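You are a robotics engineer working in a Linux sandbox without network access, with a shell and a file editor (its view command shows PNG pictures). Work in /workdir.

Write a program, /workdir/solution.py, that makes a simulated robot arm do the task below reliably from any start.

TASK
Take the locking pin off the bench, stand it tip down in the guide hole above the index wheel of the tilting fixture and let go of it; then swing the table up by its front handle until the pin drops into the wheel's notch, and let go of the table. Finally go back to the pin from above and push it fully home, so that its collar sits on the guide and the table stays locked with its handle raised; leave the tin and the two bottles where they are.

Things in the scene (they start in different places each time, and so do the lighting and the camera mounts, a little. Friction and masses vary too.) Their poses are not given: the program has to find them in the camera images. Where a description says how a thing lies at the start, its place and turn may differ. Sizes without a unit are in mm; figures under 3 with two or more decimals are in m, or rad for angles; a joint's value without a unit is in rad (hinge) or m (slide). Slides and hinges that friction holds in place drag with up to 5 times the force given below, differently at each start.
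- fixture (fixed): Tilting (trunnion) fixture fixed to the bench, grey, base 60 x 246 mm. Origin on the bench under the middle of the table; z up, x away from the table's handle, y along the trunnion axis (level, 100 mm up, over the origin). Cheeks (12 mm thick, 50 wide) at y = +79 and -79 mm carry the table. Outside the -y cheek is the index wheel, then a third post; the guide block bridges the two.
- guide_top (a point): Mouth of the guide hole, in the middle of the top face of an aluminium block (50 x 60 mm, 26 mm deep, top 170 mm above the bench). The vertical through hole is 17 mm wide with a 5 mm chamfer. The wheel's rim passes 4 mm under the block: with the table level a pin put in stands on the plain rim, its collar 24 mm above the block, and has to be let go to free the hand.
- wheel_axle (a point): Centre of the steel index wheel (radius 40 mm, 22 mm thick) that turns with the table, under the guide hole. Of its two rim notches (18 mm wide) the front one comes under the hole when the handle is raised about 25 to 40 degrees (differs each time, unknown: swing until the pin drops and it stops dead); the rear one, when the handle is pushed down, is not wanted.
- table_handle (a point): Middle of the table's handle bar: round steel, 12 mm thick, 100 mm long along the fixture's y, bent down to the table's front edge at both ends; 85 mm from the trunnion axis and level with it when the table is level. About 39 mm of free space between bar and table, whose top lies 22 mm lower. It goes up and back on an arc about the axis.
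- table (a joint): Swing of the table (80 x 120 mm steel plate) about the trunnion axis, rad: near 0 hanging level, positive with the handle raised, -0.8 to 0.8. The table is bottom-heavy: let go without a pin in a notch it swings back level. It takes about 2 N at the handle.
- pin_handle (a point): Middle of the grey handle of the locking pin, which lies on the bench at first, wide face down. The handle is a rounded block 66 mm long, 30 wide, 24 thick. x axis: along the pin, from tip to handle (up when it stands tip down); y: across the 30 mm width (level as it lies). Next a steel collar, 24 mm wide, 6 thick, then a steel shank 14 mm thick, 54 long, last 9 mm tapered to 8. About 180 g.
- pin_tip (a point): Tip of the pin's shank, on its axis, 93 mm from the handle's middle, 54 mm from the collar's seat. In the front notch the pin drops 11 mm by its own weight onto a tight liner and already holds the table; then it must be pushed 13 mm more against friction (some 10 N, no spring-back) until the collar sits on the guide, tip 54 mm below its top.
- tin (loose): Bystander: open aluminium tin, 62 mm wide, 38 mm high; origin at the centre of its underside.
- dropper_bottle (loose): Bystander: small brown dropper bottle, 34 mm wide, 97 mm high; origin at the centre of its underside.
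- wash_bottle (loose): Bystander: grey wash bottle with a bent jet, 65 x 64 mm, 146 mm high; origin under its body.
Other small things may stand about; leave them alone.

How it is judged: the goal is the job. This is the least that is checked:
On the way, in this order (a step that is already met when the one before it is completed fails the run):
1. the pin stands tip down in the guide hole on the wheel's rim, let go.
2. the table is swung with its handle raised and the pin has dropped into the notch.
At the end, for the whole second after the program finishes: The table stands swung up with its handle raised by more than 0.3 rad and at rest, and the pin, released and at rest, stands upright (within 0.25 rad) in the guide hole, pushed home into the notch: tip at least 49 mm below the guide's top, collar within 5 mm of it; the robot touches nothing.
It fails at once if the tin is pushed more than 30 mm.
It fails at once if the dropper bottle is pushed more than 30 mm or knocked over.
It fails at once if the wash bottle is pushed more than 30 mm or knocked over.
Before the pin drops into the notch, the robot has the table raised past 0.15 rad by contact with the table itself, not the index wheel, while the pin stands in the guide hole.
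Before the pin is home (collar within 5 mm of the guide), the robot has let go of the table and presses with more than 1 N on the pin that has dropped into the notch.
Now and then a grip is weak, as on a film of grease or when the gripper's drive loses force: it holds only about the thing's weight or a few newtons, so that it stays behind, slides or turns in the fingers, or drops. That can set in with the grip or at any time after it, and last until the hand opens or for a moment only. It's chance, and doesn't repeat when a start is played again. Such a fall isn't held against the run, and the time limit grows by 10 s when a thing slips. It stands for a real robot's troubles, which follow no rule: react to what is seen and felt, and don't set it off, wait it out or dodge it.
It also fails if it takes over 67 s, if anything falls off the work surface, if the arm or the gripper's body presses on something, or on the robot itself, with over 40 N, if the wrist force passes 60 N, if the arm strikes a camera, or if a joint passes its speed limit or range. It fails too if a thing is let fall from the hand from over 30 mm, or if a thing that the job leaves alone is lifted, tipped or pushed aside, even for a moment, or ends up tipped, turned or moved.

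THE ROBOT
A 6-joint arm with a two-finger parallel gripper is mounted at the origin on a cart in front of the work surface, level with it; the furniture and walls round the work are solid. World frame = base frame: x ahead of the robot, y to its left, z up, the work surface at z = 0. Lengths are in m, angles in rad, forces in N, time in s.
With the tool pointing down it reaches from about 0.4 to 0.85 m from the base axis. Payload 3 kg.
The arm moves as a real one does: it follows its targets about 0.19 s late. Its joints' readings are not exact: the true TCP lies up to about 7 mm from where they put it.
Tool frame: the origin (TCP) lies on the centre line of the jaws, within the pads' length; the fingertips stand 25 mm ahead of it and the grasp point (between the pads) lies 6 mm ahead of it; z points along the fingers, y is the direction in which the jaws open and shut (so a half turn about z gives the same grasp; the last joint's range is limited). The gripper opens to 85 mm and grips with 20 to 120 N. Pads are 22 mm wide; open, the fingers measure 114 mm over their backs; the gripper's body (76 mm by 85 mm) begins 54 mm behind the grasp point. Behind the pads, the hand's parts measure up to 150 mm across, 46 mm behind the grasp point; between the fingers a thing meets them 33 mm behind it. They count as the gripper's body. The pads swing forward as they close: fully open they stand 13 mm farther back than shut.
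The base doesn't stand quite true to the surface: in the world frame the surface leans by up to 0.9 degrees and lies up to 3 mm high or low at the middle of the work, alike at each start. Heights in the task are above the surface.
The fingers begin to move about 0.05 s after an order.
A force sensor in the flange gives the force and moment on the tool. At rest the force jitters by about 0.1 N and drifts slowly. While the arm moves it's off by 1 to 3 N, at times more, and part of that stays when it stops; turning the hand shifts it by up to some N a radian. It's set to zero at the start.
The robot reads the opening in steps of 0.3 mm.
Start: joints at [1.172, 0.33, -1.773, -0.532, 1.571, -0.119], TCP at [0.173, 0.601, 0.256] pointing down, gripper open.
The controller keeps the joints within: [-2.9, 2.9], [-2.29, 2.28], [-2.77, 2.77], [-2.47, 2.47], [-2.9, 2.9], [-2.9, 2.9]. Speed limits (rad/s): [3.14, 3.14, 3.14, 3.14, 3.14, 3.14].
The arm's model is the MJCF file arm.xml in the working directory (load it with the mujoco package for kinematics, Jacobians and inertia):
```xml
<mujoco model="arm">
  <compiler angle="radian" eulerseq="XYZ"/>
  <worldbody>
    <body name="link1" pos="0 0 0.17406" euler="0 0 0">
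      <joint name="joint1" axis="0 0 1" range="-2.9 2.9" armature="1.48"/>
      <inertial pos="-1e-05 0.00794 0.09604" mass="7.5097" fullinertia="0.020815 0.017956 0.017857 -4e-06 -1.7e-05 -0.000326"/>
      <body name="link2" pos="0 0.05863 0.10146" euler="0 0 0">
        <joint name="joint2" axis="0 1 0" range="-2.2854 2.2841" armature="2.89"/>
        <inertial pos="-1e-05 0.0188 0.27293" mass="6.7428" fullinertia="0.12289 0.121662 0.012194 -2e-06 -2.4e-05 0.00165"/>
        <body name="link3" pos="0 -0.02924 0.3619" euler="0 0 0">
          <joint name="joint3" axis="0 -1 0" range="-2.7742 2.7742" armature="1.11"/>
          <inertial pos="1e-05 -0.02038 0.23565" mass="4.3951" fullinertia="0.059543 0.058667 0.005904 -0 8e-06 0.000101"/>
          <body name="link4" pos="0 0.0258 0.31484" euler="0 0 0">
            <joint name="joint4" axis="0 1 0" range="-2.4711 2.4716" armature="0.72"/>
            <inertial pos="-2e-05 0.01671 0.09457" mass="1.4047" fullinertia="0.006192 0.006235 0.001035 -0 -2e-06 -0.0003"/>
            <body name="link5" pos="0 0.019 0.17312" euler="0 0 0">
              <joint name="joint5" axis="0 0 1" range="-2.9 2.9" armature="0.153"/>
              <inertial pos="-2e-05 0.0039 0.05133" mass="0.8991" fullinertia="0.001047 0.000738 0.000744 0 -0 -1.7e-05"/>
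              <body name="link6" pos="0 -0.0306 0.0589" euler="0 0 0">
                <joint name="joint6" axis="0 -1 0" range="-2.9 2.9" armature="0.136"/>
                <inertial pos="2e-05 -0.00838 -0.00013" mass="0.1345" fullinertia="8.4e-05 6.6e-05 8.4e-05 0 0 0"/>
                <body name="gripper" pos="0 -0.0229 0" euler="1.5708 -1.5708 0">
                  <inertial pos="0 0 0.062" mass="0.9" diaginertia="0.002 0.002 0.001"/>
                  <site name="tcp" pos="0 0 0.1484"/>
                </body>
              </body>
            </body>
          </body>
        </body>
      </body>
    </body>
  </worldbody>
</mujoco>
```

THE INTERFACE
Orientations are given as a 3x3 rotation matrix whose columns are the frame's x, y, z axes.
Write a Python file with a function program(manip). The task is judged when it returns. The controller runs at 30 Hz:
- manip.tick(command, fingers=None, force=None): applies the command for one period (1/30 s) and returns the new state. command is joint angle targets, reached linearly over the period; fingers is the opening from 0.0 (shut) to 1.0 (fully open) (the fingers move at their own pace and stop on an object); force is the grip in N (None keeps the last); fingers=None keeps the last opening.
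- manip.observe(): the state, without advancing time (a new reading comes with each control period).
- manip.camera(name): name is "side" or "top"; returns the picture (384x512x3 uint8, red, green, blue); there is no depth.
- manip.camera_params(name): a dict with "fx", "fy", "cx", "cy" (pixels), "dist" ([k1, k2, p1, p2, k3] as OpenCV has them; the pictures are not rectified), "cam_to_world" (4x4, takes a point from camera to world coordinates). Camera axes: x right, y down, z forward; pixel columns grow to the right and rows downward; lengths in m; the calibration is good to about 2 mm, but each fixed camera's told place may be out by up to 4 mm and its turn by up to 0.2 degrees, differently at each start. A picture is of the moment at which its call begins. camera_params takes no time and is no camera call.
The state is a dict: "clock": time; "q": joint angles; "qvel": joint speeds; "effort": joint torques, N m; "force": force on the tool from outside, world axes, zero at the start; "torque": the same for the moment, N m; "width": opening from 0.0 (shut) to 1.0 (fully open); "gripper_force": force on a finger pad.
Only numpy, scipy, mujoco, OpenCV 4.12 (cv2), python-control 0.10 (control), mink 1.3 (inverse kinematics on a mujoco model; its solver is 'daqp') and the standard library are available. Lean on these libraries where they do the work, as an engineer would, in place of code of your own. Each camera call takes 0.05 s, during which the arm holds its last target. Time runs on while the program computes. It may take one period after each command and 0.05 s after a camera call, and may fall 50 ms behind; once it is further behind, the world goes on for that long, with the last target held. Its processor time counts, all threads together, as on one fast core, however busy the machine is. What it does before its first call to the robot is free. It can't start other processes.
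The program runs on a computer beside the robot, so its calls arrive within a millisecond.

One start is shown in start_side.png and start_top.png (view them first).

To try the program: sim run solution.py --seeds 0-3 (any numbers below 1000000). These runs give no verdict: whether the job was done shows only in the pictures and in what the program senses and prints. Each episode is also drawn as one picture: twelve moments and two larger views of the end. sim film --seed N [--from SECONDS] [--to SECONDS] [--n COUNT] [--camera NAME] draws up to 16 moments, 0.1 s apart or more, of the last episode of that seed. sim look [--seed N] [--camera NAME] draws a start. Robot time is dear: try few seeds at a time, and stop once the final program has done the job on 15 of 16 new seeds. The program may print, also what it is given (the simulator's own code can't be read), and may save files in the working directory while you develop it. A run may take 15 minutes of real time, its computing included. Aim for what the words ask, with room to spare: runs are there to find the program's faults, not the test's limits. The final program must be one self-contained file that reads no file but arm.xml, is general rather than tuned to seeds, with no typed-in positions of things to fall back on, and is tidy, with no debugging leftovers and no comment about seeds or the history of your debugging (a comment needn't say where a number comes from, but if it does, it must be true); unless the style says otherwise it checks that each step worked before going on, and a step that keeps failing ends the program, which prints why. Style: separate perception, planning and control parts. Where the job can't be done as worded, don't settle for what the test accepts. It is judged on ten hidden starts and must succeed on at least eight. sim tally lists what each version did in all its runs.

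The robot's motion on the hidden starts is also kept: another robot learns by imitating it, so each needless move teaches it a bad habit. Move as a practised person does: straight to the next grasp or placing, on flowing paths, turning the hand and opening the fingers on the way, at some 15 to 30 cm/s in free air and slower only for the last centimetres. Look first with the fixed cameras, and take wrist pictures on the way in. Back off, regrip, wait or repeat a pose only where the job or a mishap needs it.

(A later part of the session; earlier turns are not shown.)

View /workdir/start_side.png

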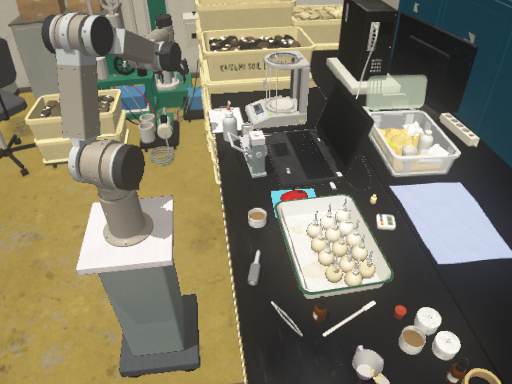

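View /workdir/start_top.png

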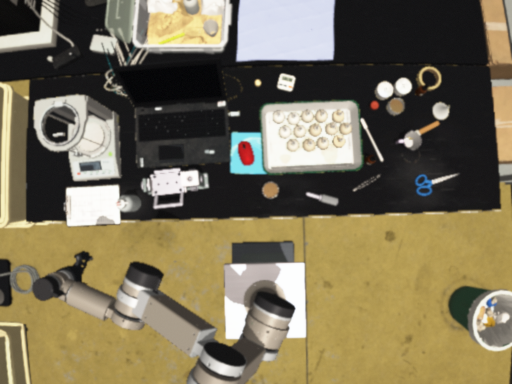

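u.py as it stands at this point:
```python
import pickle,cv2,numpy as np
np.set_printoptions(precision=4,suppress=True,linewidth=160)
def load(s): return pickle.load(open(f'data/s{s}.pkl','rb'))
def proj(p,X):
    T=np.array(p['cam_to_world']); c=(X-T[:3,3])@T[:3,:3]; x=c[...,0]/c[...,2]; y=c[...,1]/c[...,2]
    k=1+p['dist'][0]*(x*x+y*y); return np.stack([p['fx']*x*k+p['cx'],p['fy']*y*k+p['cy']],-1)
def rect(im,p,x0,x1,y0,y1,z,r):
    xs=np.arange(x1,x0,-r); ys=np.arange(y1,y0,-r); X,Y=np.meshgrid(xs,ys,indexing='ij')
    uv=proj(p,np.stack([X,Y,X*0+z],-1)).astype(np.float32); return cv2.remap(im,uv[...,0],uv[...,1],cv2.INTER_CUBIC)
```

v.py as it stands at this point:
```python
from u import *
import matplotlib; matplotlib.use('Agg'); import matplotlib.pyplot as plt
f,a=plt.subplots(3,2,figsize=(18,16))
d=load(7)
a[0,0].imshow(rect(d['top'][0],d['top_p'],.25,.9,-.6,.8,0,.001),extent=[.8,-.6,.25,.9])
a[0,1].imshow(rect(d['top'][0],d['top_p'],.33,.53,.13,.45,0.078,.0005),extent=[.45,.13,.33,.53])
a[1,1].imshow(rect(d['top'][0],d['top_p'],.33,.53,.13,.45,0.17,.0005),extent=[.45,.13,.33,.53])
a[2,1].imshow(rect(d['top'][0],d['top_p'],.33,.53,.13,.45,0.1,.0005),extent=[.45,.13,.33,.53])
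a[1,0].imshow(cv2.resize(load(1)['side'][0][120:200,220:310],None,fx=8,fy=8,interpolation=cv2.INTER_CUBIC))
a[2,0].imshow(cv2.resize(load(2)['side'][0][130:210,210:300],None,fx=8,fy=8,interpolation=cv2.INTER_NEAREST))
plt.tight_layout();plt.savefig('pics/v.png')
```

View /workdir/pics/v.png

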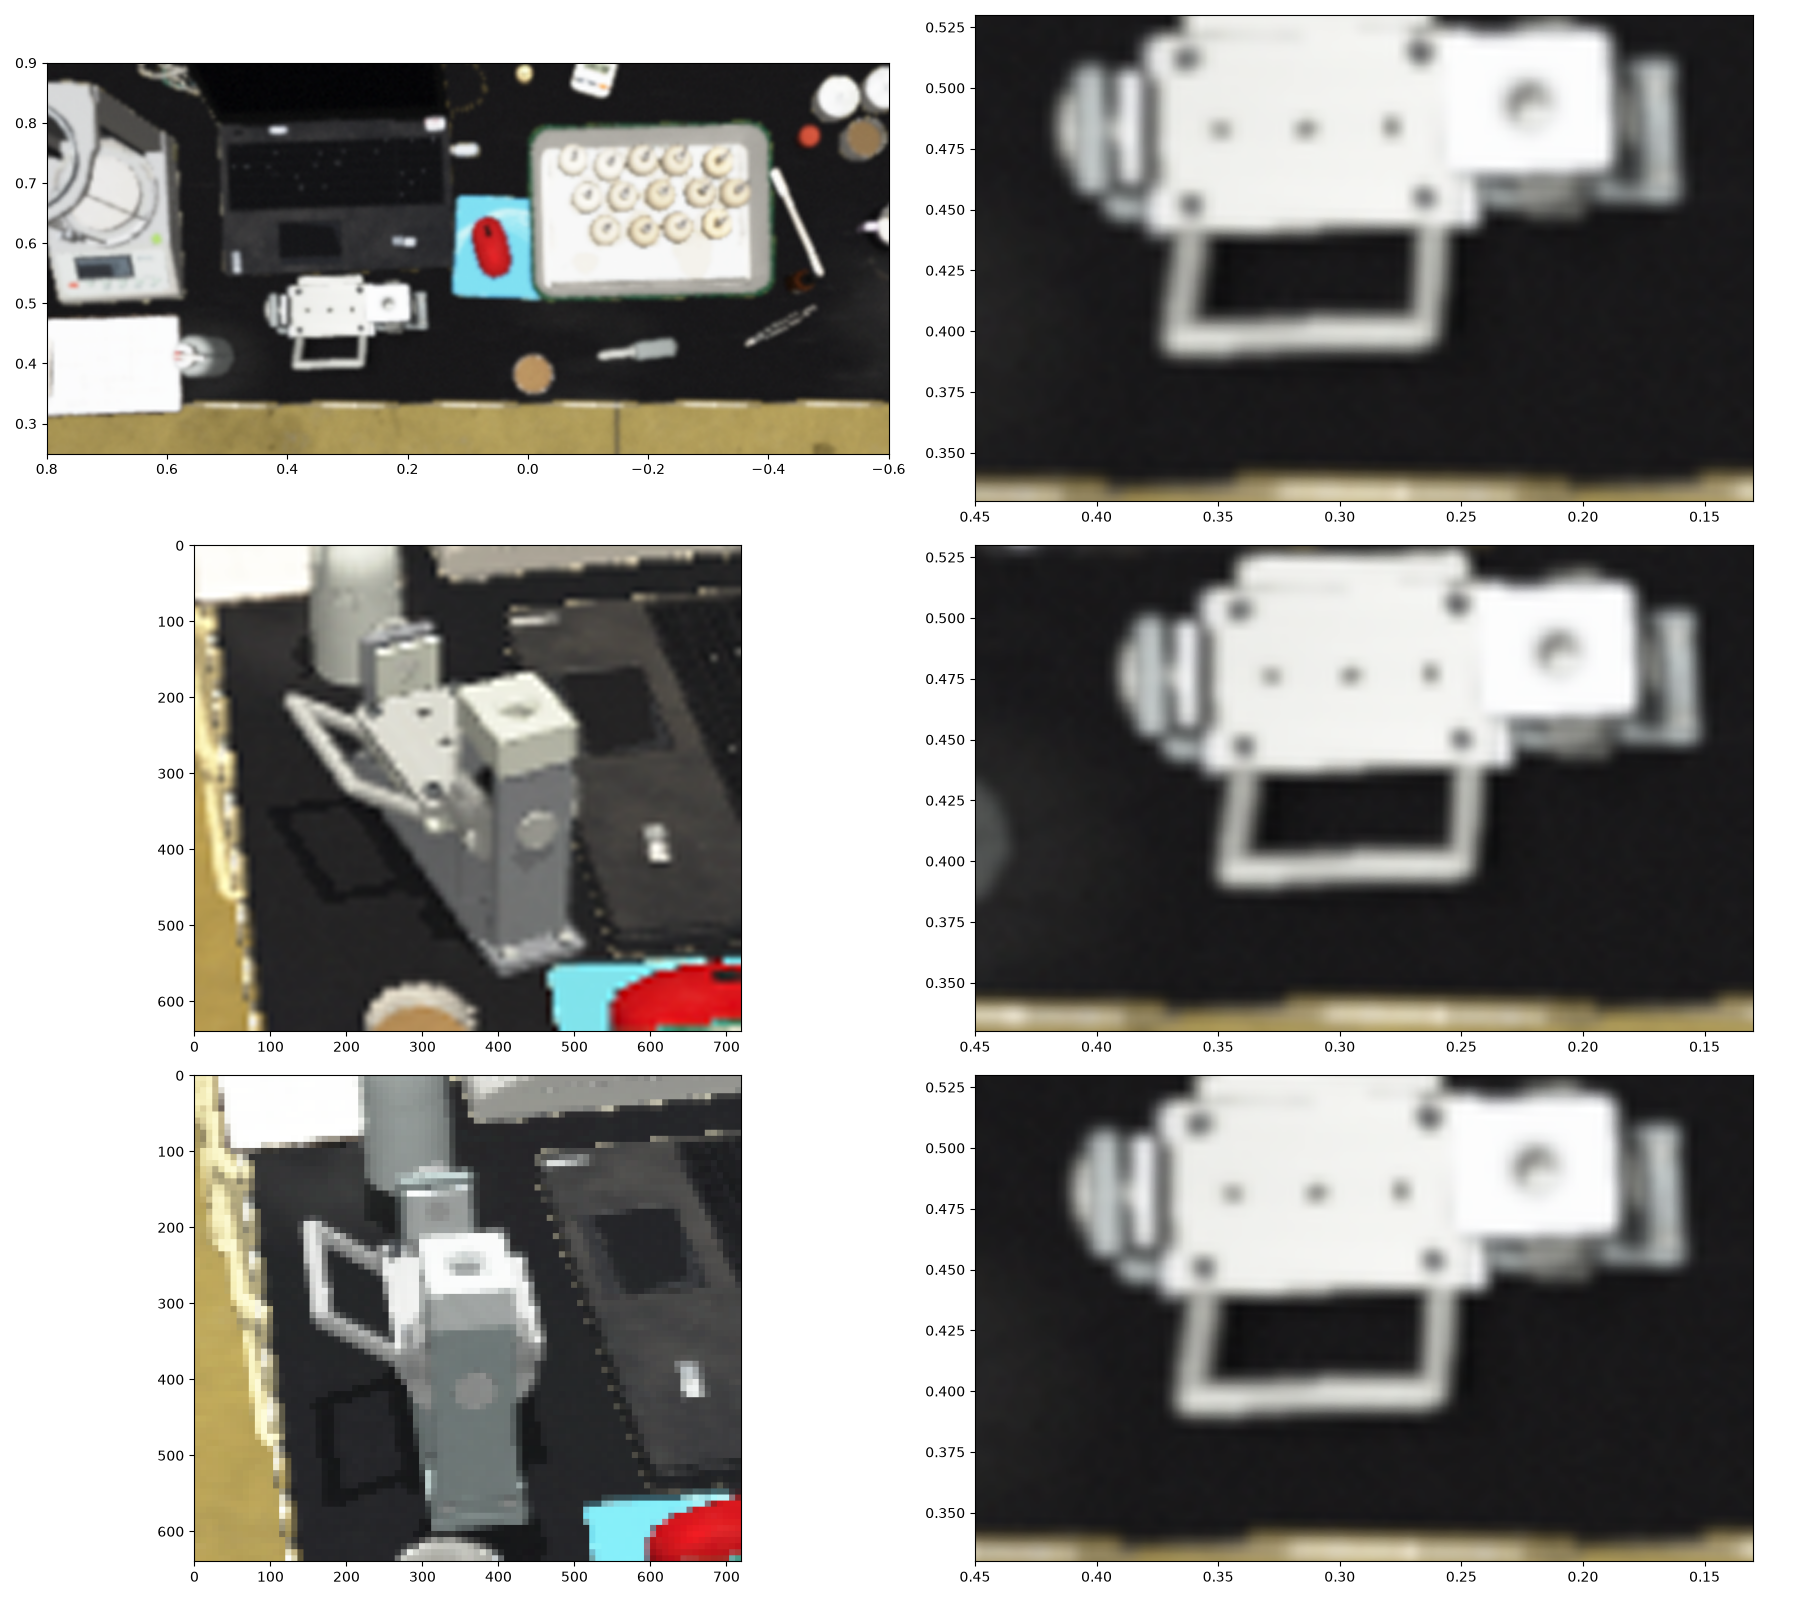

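```bash
cd /workdir; mkdir -p src; cat > src/a_head.py <<'E'
"""Lock the table of a tilting fixture with its index pin.

The file has four parts: perception (model fits to the two fixed cameras),
planning (hand poses and paths), control (streaming and force-guided moves)
and the job, which strings them together and checks every step.
"""
import itertools
from dataclasses import dataclass

import cv2
import mink
import mujoco
import numpy as np
from scipy.interpolate import BSpline
from scipy.optimize import least_squares
from scipy.spatial.transform import Rotation, Slerp

cv2.setNumThreads(1)

DT = 1 / 30
UP = np.array([0.0, 0.0, 1.0])

# Fixture, in its own frame.
GUIDE = np.array([0.0, -0.102, 0.170])
AXLE_HEIGHT = 0.100
BAR_RADIUS = 0.085
BAR_THICKNESS = 0.012

# Pin, along its x axis from the middle of its handle.
PIN_TIP = np.array([-0.093, 0.0, 0.0])
PIN_TOP = np.array([0.033, 0.0, 0.0])
PIN_WIDTH = 0.030
PIN_THICKNESS = 0.024

# Depth of the pin's tip below the top of the guide.
DEPTH_ON_RIM = 0.030
DEPTH_DROPPED = 0.041
DEPTH_HOME = 0.054

# Gripper.
FULL_OPENING = 0.085
FINGERTIP = 0.025
PAD_HALF_WIDTH = 0.011


class StepFailed(Exception):
    """A step of the job cannot be completed."""


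@dataclass
class Pose:
    """A rigid transform: position p and rotation matrix R."""
    p: np.ndarray
    R: np.ndarray

    def __matmul__(self, other):
        return Pose(self.apply(other.p), self.R @ other.R)

    def apply(self, points):
        return np.asarray(points) @ self.R.T + self.p

    def inverse(self):
        return Pose(-self.R.T @ self.p, self.R.T)

    def shifted(self, offset):
        return Pose(self.p + offset, self.R)


def turn(vector):
    """Rotation matrix of a rotation vector."""
    return cv2.Rodrigues(np.asarray(vector, float))[0]


def level_pose(x, y, z, yaw):
    return Pose(np.array([x, y, z]), turn(yaw * UP))


def unit(vector):
    return vector / np.linalg.norm(vector)


def angle_between(R_a, R_b):
    return Rotation.from_matrix(R_a.T @ R_b).magnitude()

E
cat > src/b_perc.py <<'E'

# ---------------------------------------------------------------- perception

class Camera:
    """A fixed camera's geometry."""

    def __init__(self, params):
        to_world = np.asarray(params["cam_to_world"])
        self.pose = Pose(to_world[:3, 3].copy(), to_world[:3, :3].copy())
        self.matrix = np.array([[params["fx"], 0, params["cx"]],
                                [0, params["fy"], params["cy"]], [0, 0, 1]])
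        self.dist = np.asarray(params["dist"], float)

    def project(self, points):
        local = self.pose.inverse().apply(np.reshape(points, (-1, 3)))
        zero = np.zeros(3)
        return cv2.projectPoints(local, zero, zero, self.matrix, self.dist)[0][:, 0]

    def plan_view(self, image, corner, shape, cell):
        """Resample a picture on a level grid (rows along x, columns along y)."""
        grid_to_world = np.column_stack([(0, cell, 0), (cell, 0, 0), corner - self.pose.p])
        maps = cv2.initUndistortRectifyMap(
            self.matrix, self.dist, np.linalg.inv(self.pose.R.T @ grid_to_world),
            np.eye(3), shape[::-1], cv2.CV_32FC1)
        return cv2.remap(image, *maps, cv2.INTER_LINEAR)


def whiteness(picture):
    """One channel in which grey things are bright and coloured things dim."""
    return np.minimum(np.minimum(picture[..., 0], picture[..., 1]), picture[..., 2]).astype(np.float32)


def box(x, y, z):
    """Corners of a box (or a rectangle), given the values each coordinate takes."""
    return np.array(list(itertools.product(x, y, z))) / 1000


def rod(axis, centre, *rings):
    """Points on a round solid along a coordinate axis; rings are (place, radius)."""
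    angles = (np.arange(8) + 0.5) * np.pi / 4
    points = [np.column_stack([np.full(8, place), 1.05 * radius * np.cos(angles),
                               1.05 * radius * np.sin(angles)]) for place, radius in rings]
    return (np.roll(np.vstack(points), axis, axis=1) + centre) / 1000


def fixture_patches():
    """Convex pieces of the fixture (mm), each of about even brightness, far ones first."""
    bar_ends = [rod(1, (-85, y, 100), (-6, 3), (0, 6), (6, 3)) for y in (-50, 50)]
    roots = [rod(0, (-40, y, 72), (0, 6)) for y in (-50, 50)]
    return [
        box((-30, 30), (-146, 100), (0, 10)),
        box((-25, 25), (73, 85), (10, 122)),
        box((-25, 25), (73, 85), (122,)),
        box((-22, 22), (62, 70), (66, 116)),
        box((-22, 22), (62, 70), (116,)),
        box((40, 52), (-50, 50), (70, 92)),
        *[np.vstack(pair) for pair in zip(bar_ends, roots)],
        np.vstack(bar_ends),
        box((-40, 40), (-68, 66), (66, 78)),
        *[rod(2, (x, y, 79), (0, 4.5)) for x in (-30, 30) for y in (-48, 48)],
        *[rod(2, (0, y, 78), (0, 3)) for y in (-35, 0, 35)],
        box((-25, 25), (-85, -73), (10, 144)),
        rod(1, (0, -102, 100), (-11, 40), (11, 40)),
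        box((-25, 25), (-131, -119), (10, 144)),
        box((-25, 25), (-132, -72), (144, 170)),
        box((-25, 25), (-132, -72), (170,)),
        rod(2, (0, -102, 170), (0, 11)),
    ]


FIXTURE_PATCHES = fixture_patches()
PIN_PATCHES = [
    rod(0, (0, 0, 0), (-93, 4), (-84, 7), (-39, 7)),
    rod(0, (0, 0, 0), (-39, 12), (-33, 12)),
    np.vstack([box((-33, 33), (-11, 11), (-8, 8)), box((-30, 30), (-15, 15), (-8, 8)),
               box((-30, 30), (-11, 11), (-12, 12))]),
]


class Window:
    """A piece of one picture, to be explained by convex patches before a backdrop.

    The patches' brightnesses are unknown and solved for, so only their
    outlines matter and the lighting does not.
    """
    EDGE_BLUR = 0.85

    def __init__(self, camera, image, points, margin, backdrop=None):
        self.camera = camera
        mask = np.zeros(image.shape, np.uint8)
        outline = cv2.convexHull(np.round(camera.project(points)).astype(np.int32))
        cv2.fillConvexPoly(mask, outline, 1)
        cv2.polylines(mask, [outline], True, 1, 2 * margin)
        rows, columns = np.nonzero(mask)
        self.pixels = np.array([columns, rows, np.ones_like(rows)], np.float32)
        self.values = image[rows, columns]
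        self.backdrop = self.pixels[2] if backdrop is None else backdrop[rows, columns] / 100

    def coverage(self, corners):
        """How much of each pixel the blurred convex hull of the corners covers."""
        hull = cv2.convexHull(corners)[:, 0]
        edges = np.diff(hull, axis=0, append=hull[:1])
        normals = edges[:, ::-1] * np.float32((1, -1)) / (np.hypot(*edges.T)[:, None] + 1e-9)
        lines = np.column_stack([normals, -(normals * hull).sum(1)])
        return 0.5 - 0.5 * np.tanh((lines @ self.pixels).max(0) / self.EDGE_BLUR)

    def misfit(self, patches):
        """Brightness left unexplained in each pixel by the patches, painted in order."""
        corners = self.camera.project(np.vstack(patches)).astype(np.float32)
        ends = np.cumsum([len(patch) for patch in patches])[:-1]
        layers, bare = [], self.pixels[2]
        for patch in reversed(np.split(corners, ends)):
            layers.append(bare * self.coverage(patch))
            bare = bare - layers[-1]
        layers = np.array([bare * self.backdrop, *reversed(layers)], float)
        self.shades = np.linalg.solve(layers @ layers.T + 1e-2 * np.eye(len(layers)), layers @ self.values)
        return self.shades @ layers - self.values


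def fit(misfit, count, steps=12):
    """Robust least squares from zero, over parameters of which 1 is a small change."""
    def jacobian(x):
        here = misfit(x)
        return np.column_stack([(misfit(x + 0.2 * e) - here) / 0.2 for e in np.eye(count)])
    return least_squares(misfit, np.zeros(count), jacobian, loss="soft_l1", f_scale=20,
                         x_scale=5, ftol=2e-3, xtol=None, max_nfev=steps)


def nudged(pose, x):
    """A pose moved over the bench by x = (mm, mm, degrees)."""
    return Pose(pose.p + (x[0] / 1000, x[1] / 1000, 0), turn(np.radians(x[2]) * UP) @ pose.R)


def placed(patches, pose):
    return [pose.apply(patch) for patch in patches]


def fit_on_bench(camera, image, patches, guess):
    """Refine the place and turn of a thing; also tells the share of the picture it explains."""
    window = Window(camera, image, np.vstack(placed(patches, guess)), 4)
    result = fit(lambda x: window.misfit(placed(patches, nudged(guess, x))), 3)
    return nudged(guess, result.x), 1 - np.var(result.fun) / np.var(window.values)


class ShapeSearch:
    """Coarse search of the arm's reach for a bright outline, at any turn."""
    CELL = 0.004
    CORNER = (0.20, -0.70)
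    SHAPE = (170, 350)

    def __init__(self, patches, height, turns):
        self.height = height
        self.templates = []
        for yaw in np.linspace(-np.pi, np.pi, turns, endpoint=False):
            cells = [patch[:, 1::-1] / self.CELL for patch in placed(patches, level_pose(0, 0, 0, yaw))]
            origin = 3 - np.floor(np.vstack(cells).min(0))
            size = (np.ceil(np.vstack(cells).max(0)) + origin + 4).astype(int)
            fine = np.zeros(4 * size[::-1], np.float32)
            for patch in cells:
                cv2.fillConvexPoly(fine, cv2.convexHull(np.int32(4 * (patch + origin) + 2)), 1)
            template = cv2.resize(fine, tuple(size), interpolation=cv2.INTER_AREA)
            self.templates.append((yaw, origin, cv2.GaussianBlur(template, (3, 3), 0.7)))

    def candidates(self, camera, image, count):
        """The best matches, no two of them alike."""
        view = camera.plan_view(image, np.array([*self.CORNER, self.height]), self.SHAPE, self.CELL)
        matches = []
        for yaw, origin, template in self.templates:
            _, score, _, place = cv2.minMaxLoc(cv2.matchTemplate(view, template, cv2.TM_CCOEFF_NORMED))
            x, y = self.CORNER + (place + origin)[::-1] * self.CELL
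            matches.append((score, level_pose(x, y, self.height, yaw)))
        best = []
        for _, pose in sorted(matches, key=lambda match: -match[0]):
            if all(np.linalg.norm(pose.p - other.p) > 0.03 for other in best):
                best.append(pose)
        return best[:count]

E
cat > t1.py <<'E'
from u import *
import time
exec(open('src/a_head.py').read()+open('src/b_perc.py').read())
FS=ShapeSearch(FIXTURE_PATCHES,0.09,60); PS=ShapeSearch(PIN_PATCHES,0.012,48)
ims=[]
yaw=lambda P:np.degrees(np.arctan2(P.R[1,0],P.R[0,0]))
def show(w,pat,im):
    r=w.misfit(pat); o=im.copy(); c,rw=w.pixels[:2].astype(int); o[rw,c]+=r
    cy,cx=int(rw.mean()),int(c.mean()); sl=np.s_[cy-32:cy+32,cx-42:cx+42]
    return np.hstack([im[sl],o[sl]])
for s in range(16):
    d=load(s); C={c:Camera(d[c+'_p']) for c in('top','side')}; I={c:whiteness(d[c][0]) for c in C}
    for S,pat in((FS,FIXTURE_PATCHES),(PS,PIN_PATCHES)):
        t=time.process_time(); g=S.candidates(C['top'],I['top'],2); t1=time.process_time()
        a,qa=fit_on_bench(C['top'],I['top'],pat,g[0]); b,qb=fit_on_bench(C['side'],I['side'],pat,a); t2=time.process_time()
        print(s,a.p,'%.1f q %.3f %.3f'%(yaw(a),qa,qb),np.round((b.p-a.p)[:2]*1e3,1),'%.1f'%(yaw(b)-yaw(a)),'coarse',np.round((g[0].p-a.p)[:2]*1e3),'2nd %.2f'%(fit_on_bench(C['top'],I['top'],pat,g[1])[1]),'t %.2f %.2f'%(t1-t,t2-t1))
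        if S is FS and s<4: ims.append(np.hstack([show(Window(C[c],I[c],np.vstack(placed(pat,P)),4),placed(pat,P),I[c]) for c,P in(('top',a),('side',b))]))
cv2.imwrite('pics/v.png',cv2.resize(np.clip(np.vstack(ims),0,255),None,fx=5,fy=5,interpolation=cv2.INTER_NEAREST))
import matplotlib; matplotlib.use('Agg'); import matplotlib.pyplot as plt
f,a=plt.subplots(2,2,figsize=(18,12)); d=load(15)
for ax,z in zip(a.flat,(.02,.035,.05,.065)):
    ax.imshow(rect(d['top'][0],d['top_p'],.4,.85,-.5,.1,z,.001)//2+rect(d['side'][0],d['side_p'],.4,.85,-.5,.1,z,.001)//2,extent=[.1,-.5,.4,.85]); ax.set_title(z)
plt.tight_layout();plt.savefig('pics/w.png')
E
OPENBLAS_NUM_THREADS=1 python t1.py
```

View /workdir/pics/v.png

View /workdir/pics/w.png

```text
0 [0.3961 0.292  0.09  ] -3.3 q 0.811 0.228 [4.3 2.5] -0.1 coarse [-0.  8.] 2nd 0.81 t 0.11 0.19
0 [ 0.4612 -0.1916  0.012 ] -103.9 q 0.981 0.948 [-5.3 -2. ] -0.4 coarse [-1. -0.] 2nd 0.72 t 0.08 0.02
1 [0.4662 0.2562 0.09  ] 13.6 q 0.849 0.124 [ 0.1 -0.1] -0.3 coarse [ 2. 12.] 2nd 0.75 t 0.09 0.14
1 [ 0.413  -0.2327  0.012 ] -121.6 q 0.979 0.936 [ 3.3 -9.7] -0.7 coarse [-1. -3.] 2nd 0.65 t 0.07 0.02
2 [0.4499 0.2494 0.09  ] -1.8 q 0.850 0.189 [ 3.1 12.2] -4.6 coarse [ 2. 11.] 2nd 0.83 t 0.09 0.21
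2 [ 0.412  -0.2322  0.012 ] -121.3 q 0.975 0.858 [-2.5  2.5] -0.5 coarse [0. 0.] 2nd 0.62 t 0.07 0.03
3 [0.4509 0.2929 0.09  ] 7.1 q 0.866 0.390 [-19.3  34.9] 8.5 coarse [ 1. 11.] 2nd 0.81 t 0.09 0.20
3 [ 0.4026 -0.1761  0.012 ] -107.9 q 0.981 0.916 [ 0.6 -1.1] -0.7 coarse [1. 0.] 2nd 0.64 t 0.07 0.02
4 [0.4498 0.2297 0.09  ] -2.8 q 0.862 0.176 [-0.   0.6] -0.2 coarse [ 2. 10.] 2nd 0.79 t 0.11 0.16
4 [ 0.4006 -0.256   0.012 ] -96.9 q 0.979 0.937 [ 3.2 -5.8] -0.3 coarse [-1. -0.] 2nd 0.59 t 0.09 0.04
5 [0.4788 0.2918 0.09  ] 0.9 q 0.859 0.152 [6.1 7.9] -6.3 coarse [ 5. 12.] 2nd 0.80 t 0.11 0.26
5 [ 0.3907 -0.3164  0.012 ] -132.4 q 0.968 0.867 [-1.5  0.4] -1.0 coarse [-3.  0.] 2nd 0.62 t 0.09 0.03
6 [0.4566 0.254  0.09  ] 2.8 q 0.853 0.204 [ 2.5 -7.7] -6.6 coarse [-1. 14.] 2nd 0.80 t 0.11 0.27
6 [ 0.4376 -0.2541  0.012 ] -106.9 q 0.974 0.942 [0.8 2.4] -0.6 coarse [2. 2.] 2nd 0.62 t 0.09 0.03
7 [0.4798 0.2997 0.09  ] 0.3 q 0.864 0.202 [ 0.4 23.6] -2.4 coarse [4. 8.] 2nd 0.79 t 0.11 0.24
7 [ 0.4243 -0.2086  0.012 ] -82.6 q 0.978 0.878 [-4.   0.3] 0.3 coarse [-0.  1.] 2nd 0.58 t 0.09 0.03
8 [0.4576 0.3317 0.09  ] 11.0 q 0.855 0.272 [-21.6  21.7] 5.9 coarse [ 2. 20.] 2nd 0.82 t 0.11 0.31
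8 [ 0.3863 -0.271   0.012 ] -117.1 q 0.979 0.896 [ 0.6 -6. ] -1.1 coarse [-2. -1.] 2nd 0.62 t 0.09 0.03
9 [0.4551 0.2653 0.09  ] 10.2 q 0.861 0.345 [ -1.8 -17.6] 14.5 coarse [ 5. 11.] 2nd 0.80 t 0.11 0.31
9 [ 0.4416 -0.0783  0.012 ] -120.6 q 0.969 0.844 [-10.7   0.3] -0.4 coarse [2. 2.] 2nd 0.60 t 0.09 0.03
10 [0.4528 0.2652 0.09  ] -1.7 q 0.885 0.178 [-8.7  5.8] -0.7 coarse [ 3. 11.] 2nd 0.82 t 0.11 0.30
10 [ 0.3976 -0.2198  0.012 ] -107.7 q 0.977 0.938 [-2.5  1.1] -0.3 coarse [ 2. -0.] 2nd 0.60 t 0.09 0.04
11 [0.4143 0.3108 0.09  ] -3.1 q 0.806 0.336 [-7.2 24.6] 7.5 coarse [ 2. 13.] 2nd 0.83 t 0.11 0.30
11 [ 0.3964 -0.2412  0.012 ] -92.9 q 0.975 0.948 [ 7. -0.] 0.1 coarse [4. 1.] 2nd 0.74 t 0.09 0.03
12 [0.4448 0.2846 0.09  ] -0.5 q 0.873 0.093 [0.3 0.9] -0.2 coarse [ 3. 11.] 2nd 0.79 t 0.11 0.18
12 [ 0.4281 -0.2545  0.012 ] -90.6 q 0.974 0.929 [-3.4 -3.9] 0.2 coarse [-0.  2.] 2nd 0.60 t 0.09 0.03
13 [0.4654 0.2659 0.09  ] 0.9 q 0.871 0.138 [ 1.5 20.1] 4.7 coarse [ 3. 10.] 2nd 0.79 t 0.11 0.25
13 [ 0.4147 -0.2437  0.012 ] -108.2 q 0.974 0.942 [-5.3 -1.3] -0.4 coarse [ 1. -0.] 2nd 0.63 t 0.09 0.04
14 [0.4644 0.2685 0.09  ] 12.3 q 0.860 0.190 [-1.3 10.1] -3.5 coarse [ 4. 12.] 2nd 0.79 t 0.11 0.26
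14 [ 0.4546 -0.2446  0.012 ] -105.1 q 0.974 0.945 [-1.2 -9.9] -0.4 coarse [1. 1.] 2nd 0.58 t 0.09 0.03
15 [0.4027 0.2665 0.09  ] -2.7 q 0.821 0.231 [ 1.5 12.9] 8.5 coarse [ 1. 13.] 2nd 0.81 t 0.11 0.30
15 [ 0.4662 -0.2427  0.012 ] -92.0 q 0.967 0.923 [-1.6 -5.4] -0.6 coarse [ 2. -1.] 2nd 0.59 t 0.09 0.03
[ WARN:0@11.513] global loadsave.cpp:1063 imwrite_ Unsupported depth image for selected encoder is fallbacked to CV_8U.
```

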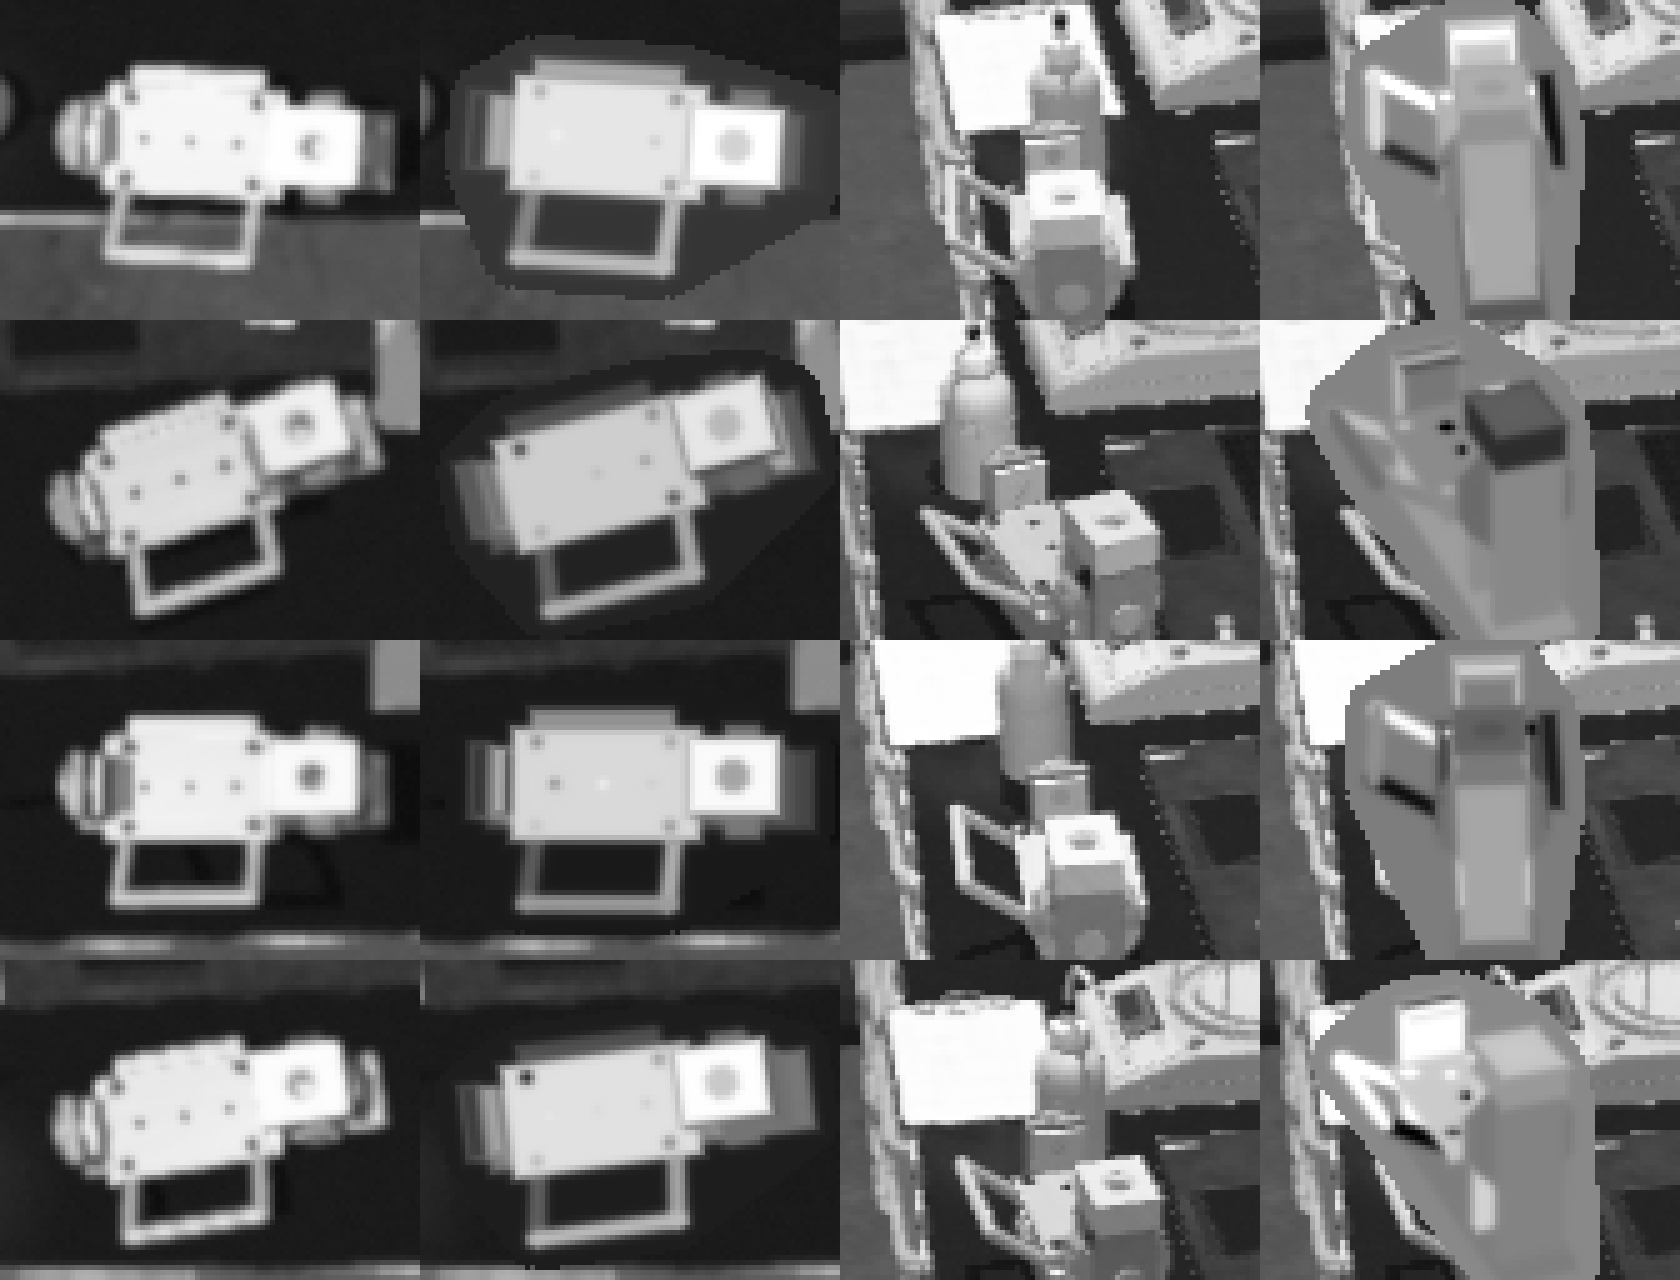

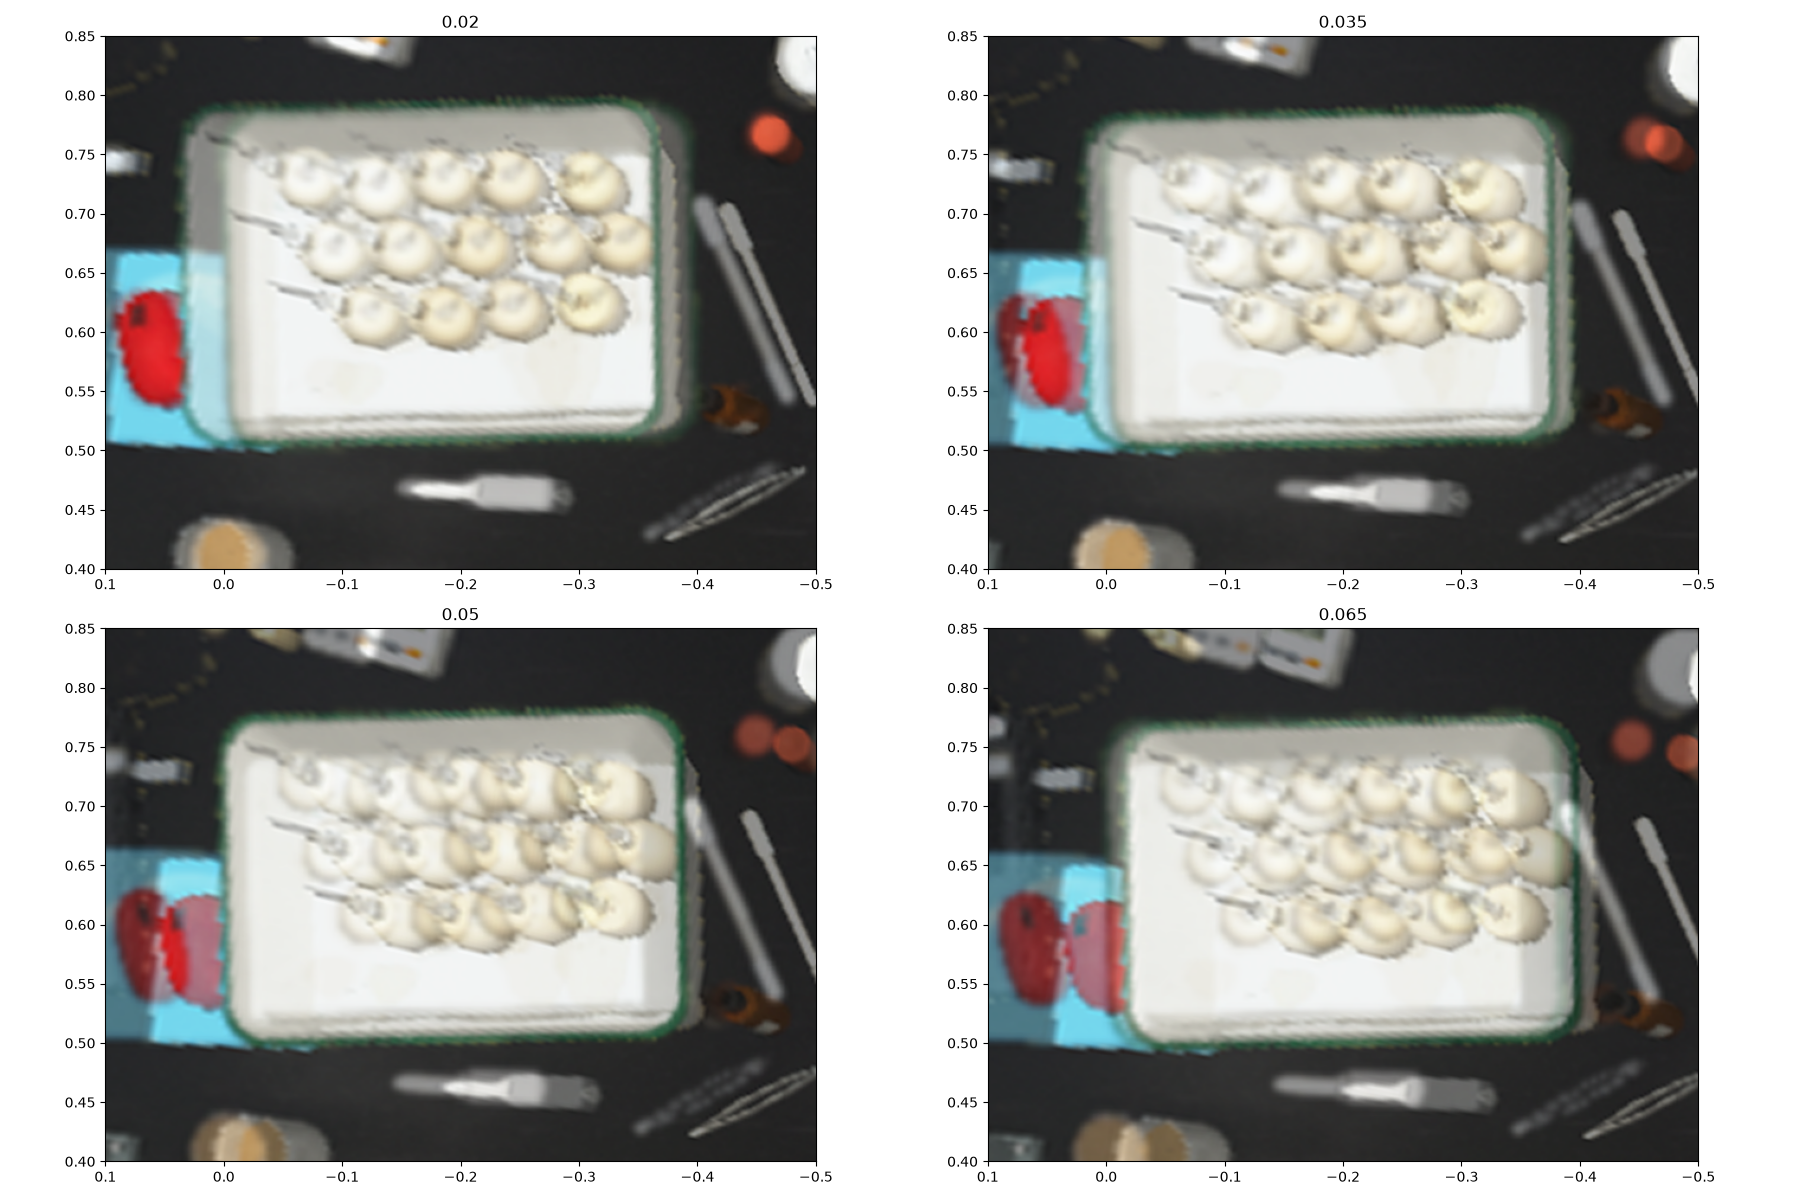

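```bash
cd /workdir; cat > t2.py <<'E'
from u import *
exec(open('src/a_head.py').read()+open('src/b_perc.py').read())
names='gy by0 by1 ch hy0 hy1 hh hx fx fy ty0 ty1 tx sx sy hy bh ry rz blk post bx'.split()
g0=np.array([102,146,100,122,60,68,116,22,52,50,68,64,40,30,48,35,50,50,72,30,131,30.])
def mk(g):
    gy,by0,by1,ch,hy0,hy1,hh,hx,fx,fy,ty0,ty1,tx,sx,sy,hy,bh,ry,rz,blk,post,bx=g
    bar_ends=[rod(1,(-85,y,100),(-6,3),(0,6),(6,3)) for y in(-bh,bh)]
    roots=[rod(0,(-40,y,rz),(0,6)) for y in(-ry,ry)]
    return [box((-bx,bx),(-by0,by1),(0,10)),box((-25,25),(73,85),(10,ch)),box((-25,25),(73,85),(ch,)),
      box((-hx,hx),(hy0,hy1),(66,hh)),box((-hx,hx),(hy0,hy1),(hh,)),box((40,fx),(-fy,fy),(70,92)),
      *[np.vstack(p) for p in zip(bar_ends,roots)],np.vstack(bar_ends),box((-tx,tx),(-ty0,ty1),(66,78)),
      *[rod(2,(x,y,79),(0,4.5)) for x in(-sx,sx) for y in(-sy,sy)],*[rod(2,(0,y,78),(0,3)) for y in(-hy,0,hy)],
      box((-25,25),(-85,-73),(10,144)),rod(1,(0,-gy,100),(-11,40),(11,40)),box((-25,25),(-post,12-post),(10,144)),
      box((-25,25),(-gy-30,-gy+30),(144,170)),box((-25,25),(-gy-30,-gy+30),(170,)),rod(2,(0,-gy,170),(0,11))]
FS=ShapeSearch(FIXTURE_PATCHES,0.09,60)
D=[]
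for s in range(16):
    d=load(s); C={c:Camera(d[c+'_p']) for c in('top','side')}; I={c:whiteness(d[c][0]) for c in C}
    D.append([C,I,{'top':FS.candidates(C['top'],I['top'],1)[0].shifted(-.09*UP)}])
g=g0.copy(); yaw=lambda P:np.degrees(np.arctan2(P.R[1,0],P.R[0,0]))
for it in range(4):
    pat=mk(g); W=[]
    for s,(C,I,P) in enumerate(D):
        P['top'],qa=fit_on_bench(C['top'],I['top'],pat,P['top']); P['side'],qb=fit_on_bench(C['side'],I['side'],pat,P['top'])
        if it==3: print(s,P['top'].p,'%.1f %.2f %.2f'%(yaw(P['top']),qa,qb),np.round((P['side'].apply(GUIDE)-P['top'].apply(GUIDE))*1e3,1),'%.1f'%(yaw(P['side'])-yaw(P['top'])))
        W+=[(Window(C[c],I[c],np.vstack(placed(pat,P[c])),3),P[c]) for c in C]
    r=fit(lambda x:np.concatenate([w.misfit(placed(mk(g+x),P)) for w,P in W]),len(g),6); g=g+r.x
    print(dict(zip(names,np.round(g,1).tolist())))
def show(w,pat,im):
    r=w.misfit(pat); o=im.copy(); c,rw=w.pixels[:2].astype(int); o[rw,c]+=r
    cy,cx=int(rw.mean()),int(c.mean()); sl=np.s_[cy-32:cy+32,cx-42:cx+42]
    return np.hstack([im[sl],o[sl]])
pat=mk(g)
ims=[np.hstack([show(Window(C[c],I[c],np.vstack(placed(pat,P[c])),4),placed(pat,P[c]),I[c]) for c in C]) for C,I,P in D[:4]]
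cv2.imwrite('pics/v.png',cv2.resize(np.clip(np.vstack(ims),0,255).astype('u1'),None,fx=5,fy=5,interpolation=cv2.INTER_NEAREST))
E
OPENBLAS_NUM_THREADS=1 python t2.py
```

View /workdir/pics/v.png

```text
{'gy': 103.0, 'by0': 144.9, 'by1': 99.4, 'ch': 131.1, 'hy0': 58.2, 'hy1': 69.0, 'hh': 113.3, 'hx': 20.7, 'fx': 51.6, 'fy': 47.5, 'ty0': 67.2, 'ty1': 62.6, 'tx': 40.9, 'sx': 30.4, 'sy': 48.3, 'hy': 35.1, 'bh': 48.9, 'ry': 50.6, 'rz': 72.3, 'blk': -42.5, 'post': 129.7, 'bx': 29.1}
{'gy': 103.3, 'by0': 145.0, 'by1': 99.4, 'ch': 135.8, 'hy0': 58.1, 'hy1': 69.0, 'hh': 112.8, 'hx': 20.7, 'fx': 51.5, 'fy': 47.2, 'ty0': 67.3, 'ty1': 62.5, 'tx': 41.0, 'sx': 30.4, 'sy': 48.3, 'hy': 35.1, 'bh': 48.9, 'ry': 50.6, 'rz': 71.6, 'blk': -37.0, 'post': 129.8, 'bx': 29.1}
{'gy': 103.4, 'by0': 145.0, 'by1': 99.4, 'ch': 137.1, 'hy0': 58.1, 'hy1': 69.1, 'hh': 112.5, 'hx': 20.8, 'fx': 51.4, 'fy': 47.1, 'ty0': 67.4, 'ty1': 62.4, 'tx': 41.0, 'sx': 30.5, 'sy': 48.3, 'hy': 35.1, 'bh': 48.9, 'ry': 50.7, 'rz': 71.1, 'blk': -32.2, 'post': 129.8, 'bx': 29.1}
0 [0.3955 0.3053 0.    ] -2.8 0.92 0.46 [-5.5 -2.1  0. ] -0.2
1 [0.4682 0.2696 0.    ] 16.2 0.95 0.67 [  4.6 -12.2   0. ] -0.6
2 [0.4539 0.2603 0.    ] -0.9 0.95 0.79 [-2.8  2.   0. ] -0.1
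3 [0.4518 0.3069 0.    ] 9.1 0.97 0.50 [ 1.6 -5.3  0. ] -1.6
4 [0.4512 0.2398 0.    ] -1.4 0.98 0.79 [ 1.3 -5.7  0. ] 0.1
5 [0.4834 0.3062 0.    ] 2.9 0.97 0.70 [-2.1  2.5  0. ] -0.6
6 [0.4581 0.2678 0.    ] 4.9 0.97 0.80 [3.8 2.6 0. ] -0.8
7 [0.4835 0.314  0.    ] 1.9 0.98 0.57 [-4.9 -2.2  0. ] -0.9
8 [0.4617 0.3486 0.    ] 13.1 0.98 0.55 [  1.6 -10.3   0. ] -0.9
9 [0.458  0.2801 0.    ] 12.9 0.97 0.76 [-11.2  -2.    0. ] -1.6
10 [0.4548 0.2789 0.    ] 0.2 0.98 0.73 [-1.9  4.   0. ] 0.4
11 [0.4152 0.3267 0.    ] -2.2 0.92 0.42 [5.2 4.6 0. ] -0.1
12 [0.4484 0.2994 0.    ] 0.5 0.98 0.65 [-5.5 -3.4  0. ] 0.4
13 [0.4683 0.2809 0.    ] 2.5 0.98 0.74 [-4.5 -0.1  0. ] -0.2
14 [0.4685 0.2822 0.    ] 14.7 0.98 0.58 [ -1.2 -10.5   0. ] -0.9
15 [0.4035 0.2808 0.    ] -1.8 0.95 0.52 [-0.8 -6.2  0. ] -0.9
{'gy': 103.5, 'by0': 145.1, 'by1': 99.2, 'ch': 147.1, 'hy0': 57.6, 'hy1': 69.6, 'hh': 112.3, 'hx': 21.3, 'fx': 51.4, 'fy': 46.9, 'ty0': 67.5, 'ty1': 62.6, 'tx': 41.0, 'sx': 30.5, 'sy': 48.3, 'hy': 35.1, 'bh': 48.9, 'ry': 50.7, 'rz': 70.9, 'blk': 2.6, 'post': 129.9, 'bx': 29.1}
```

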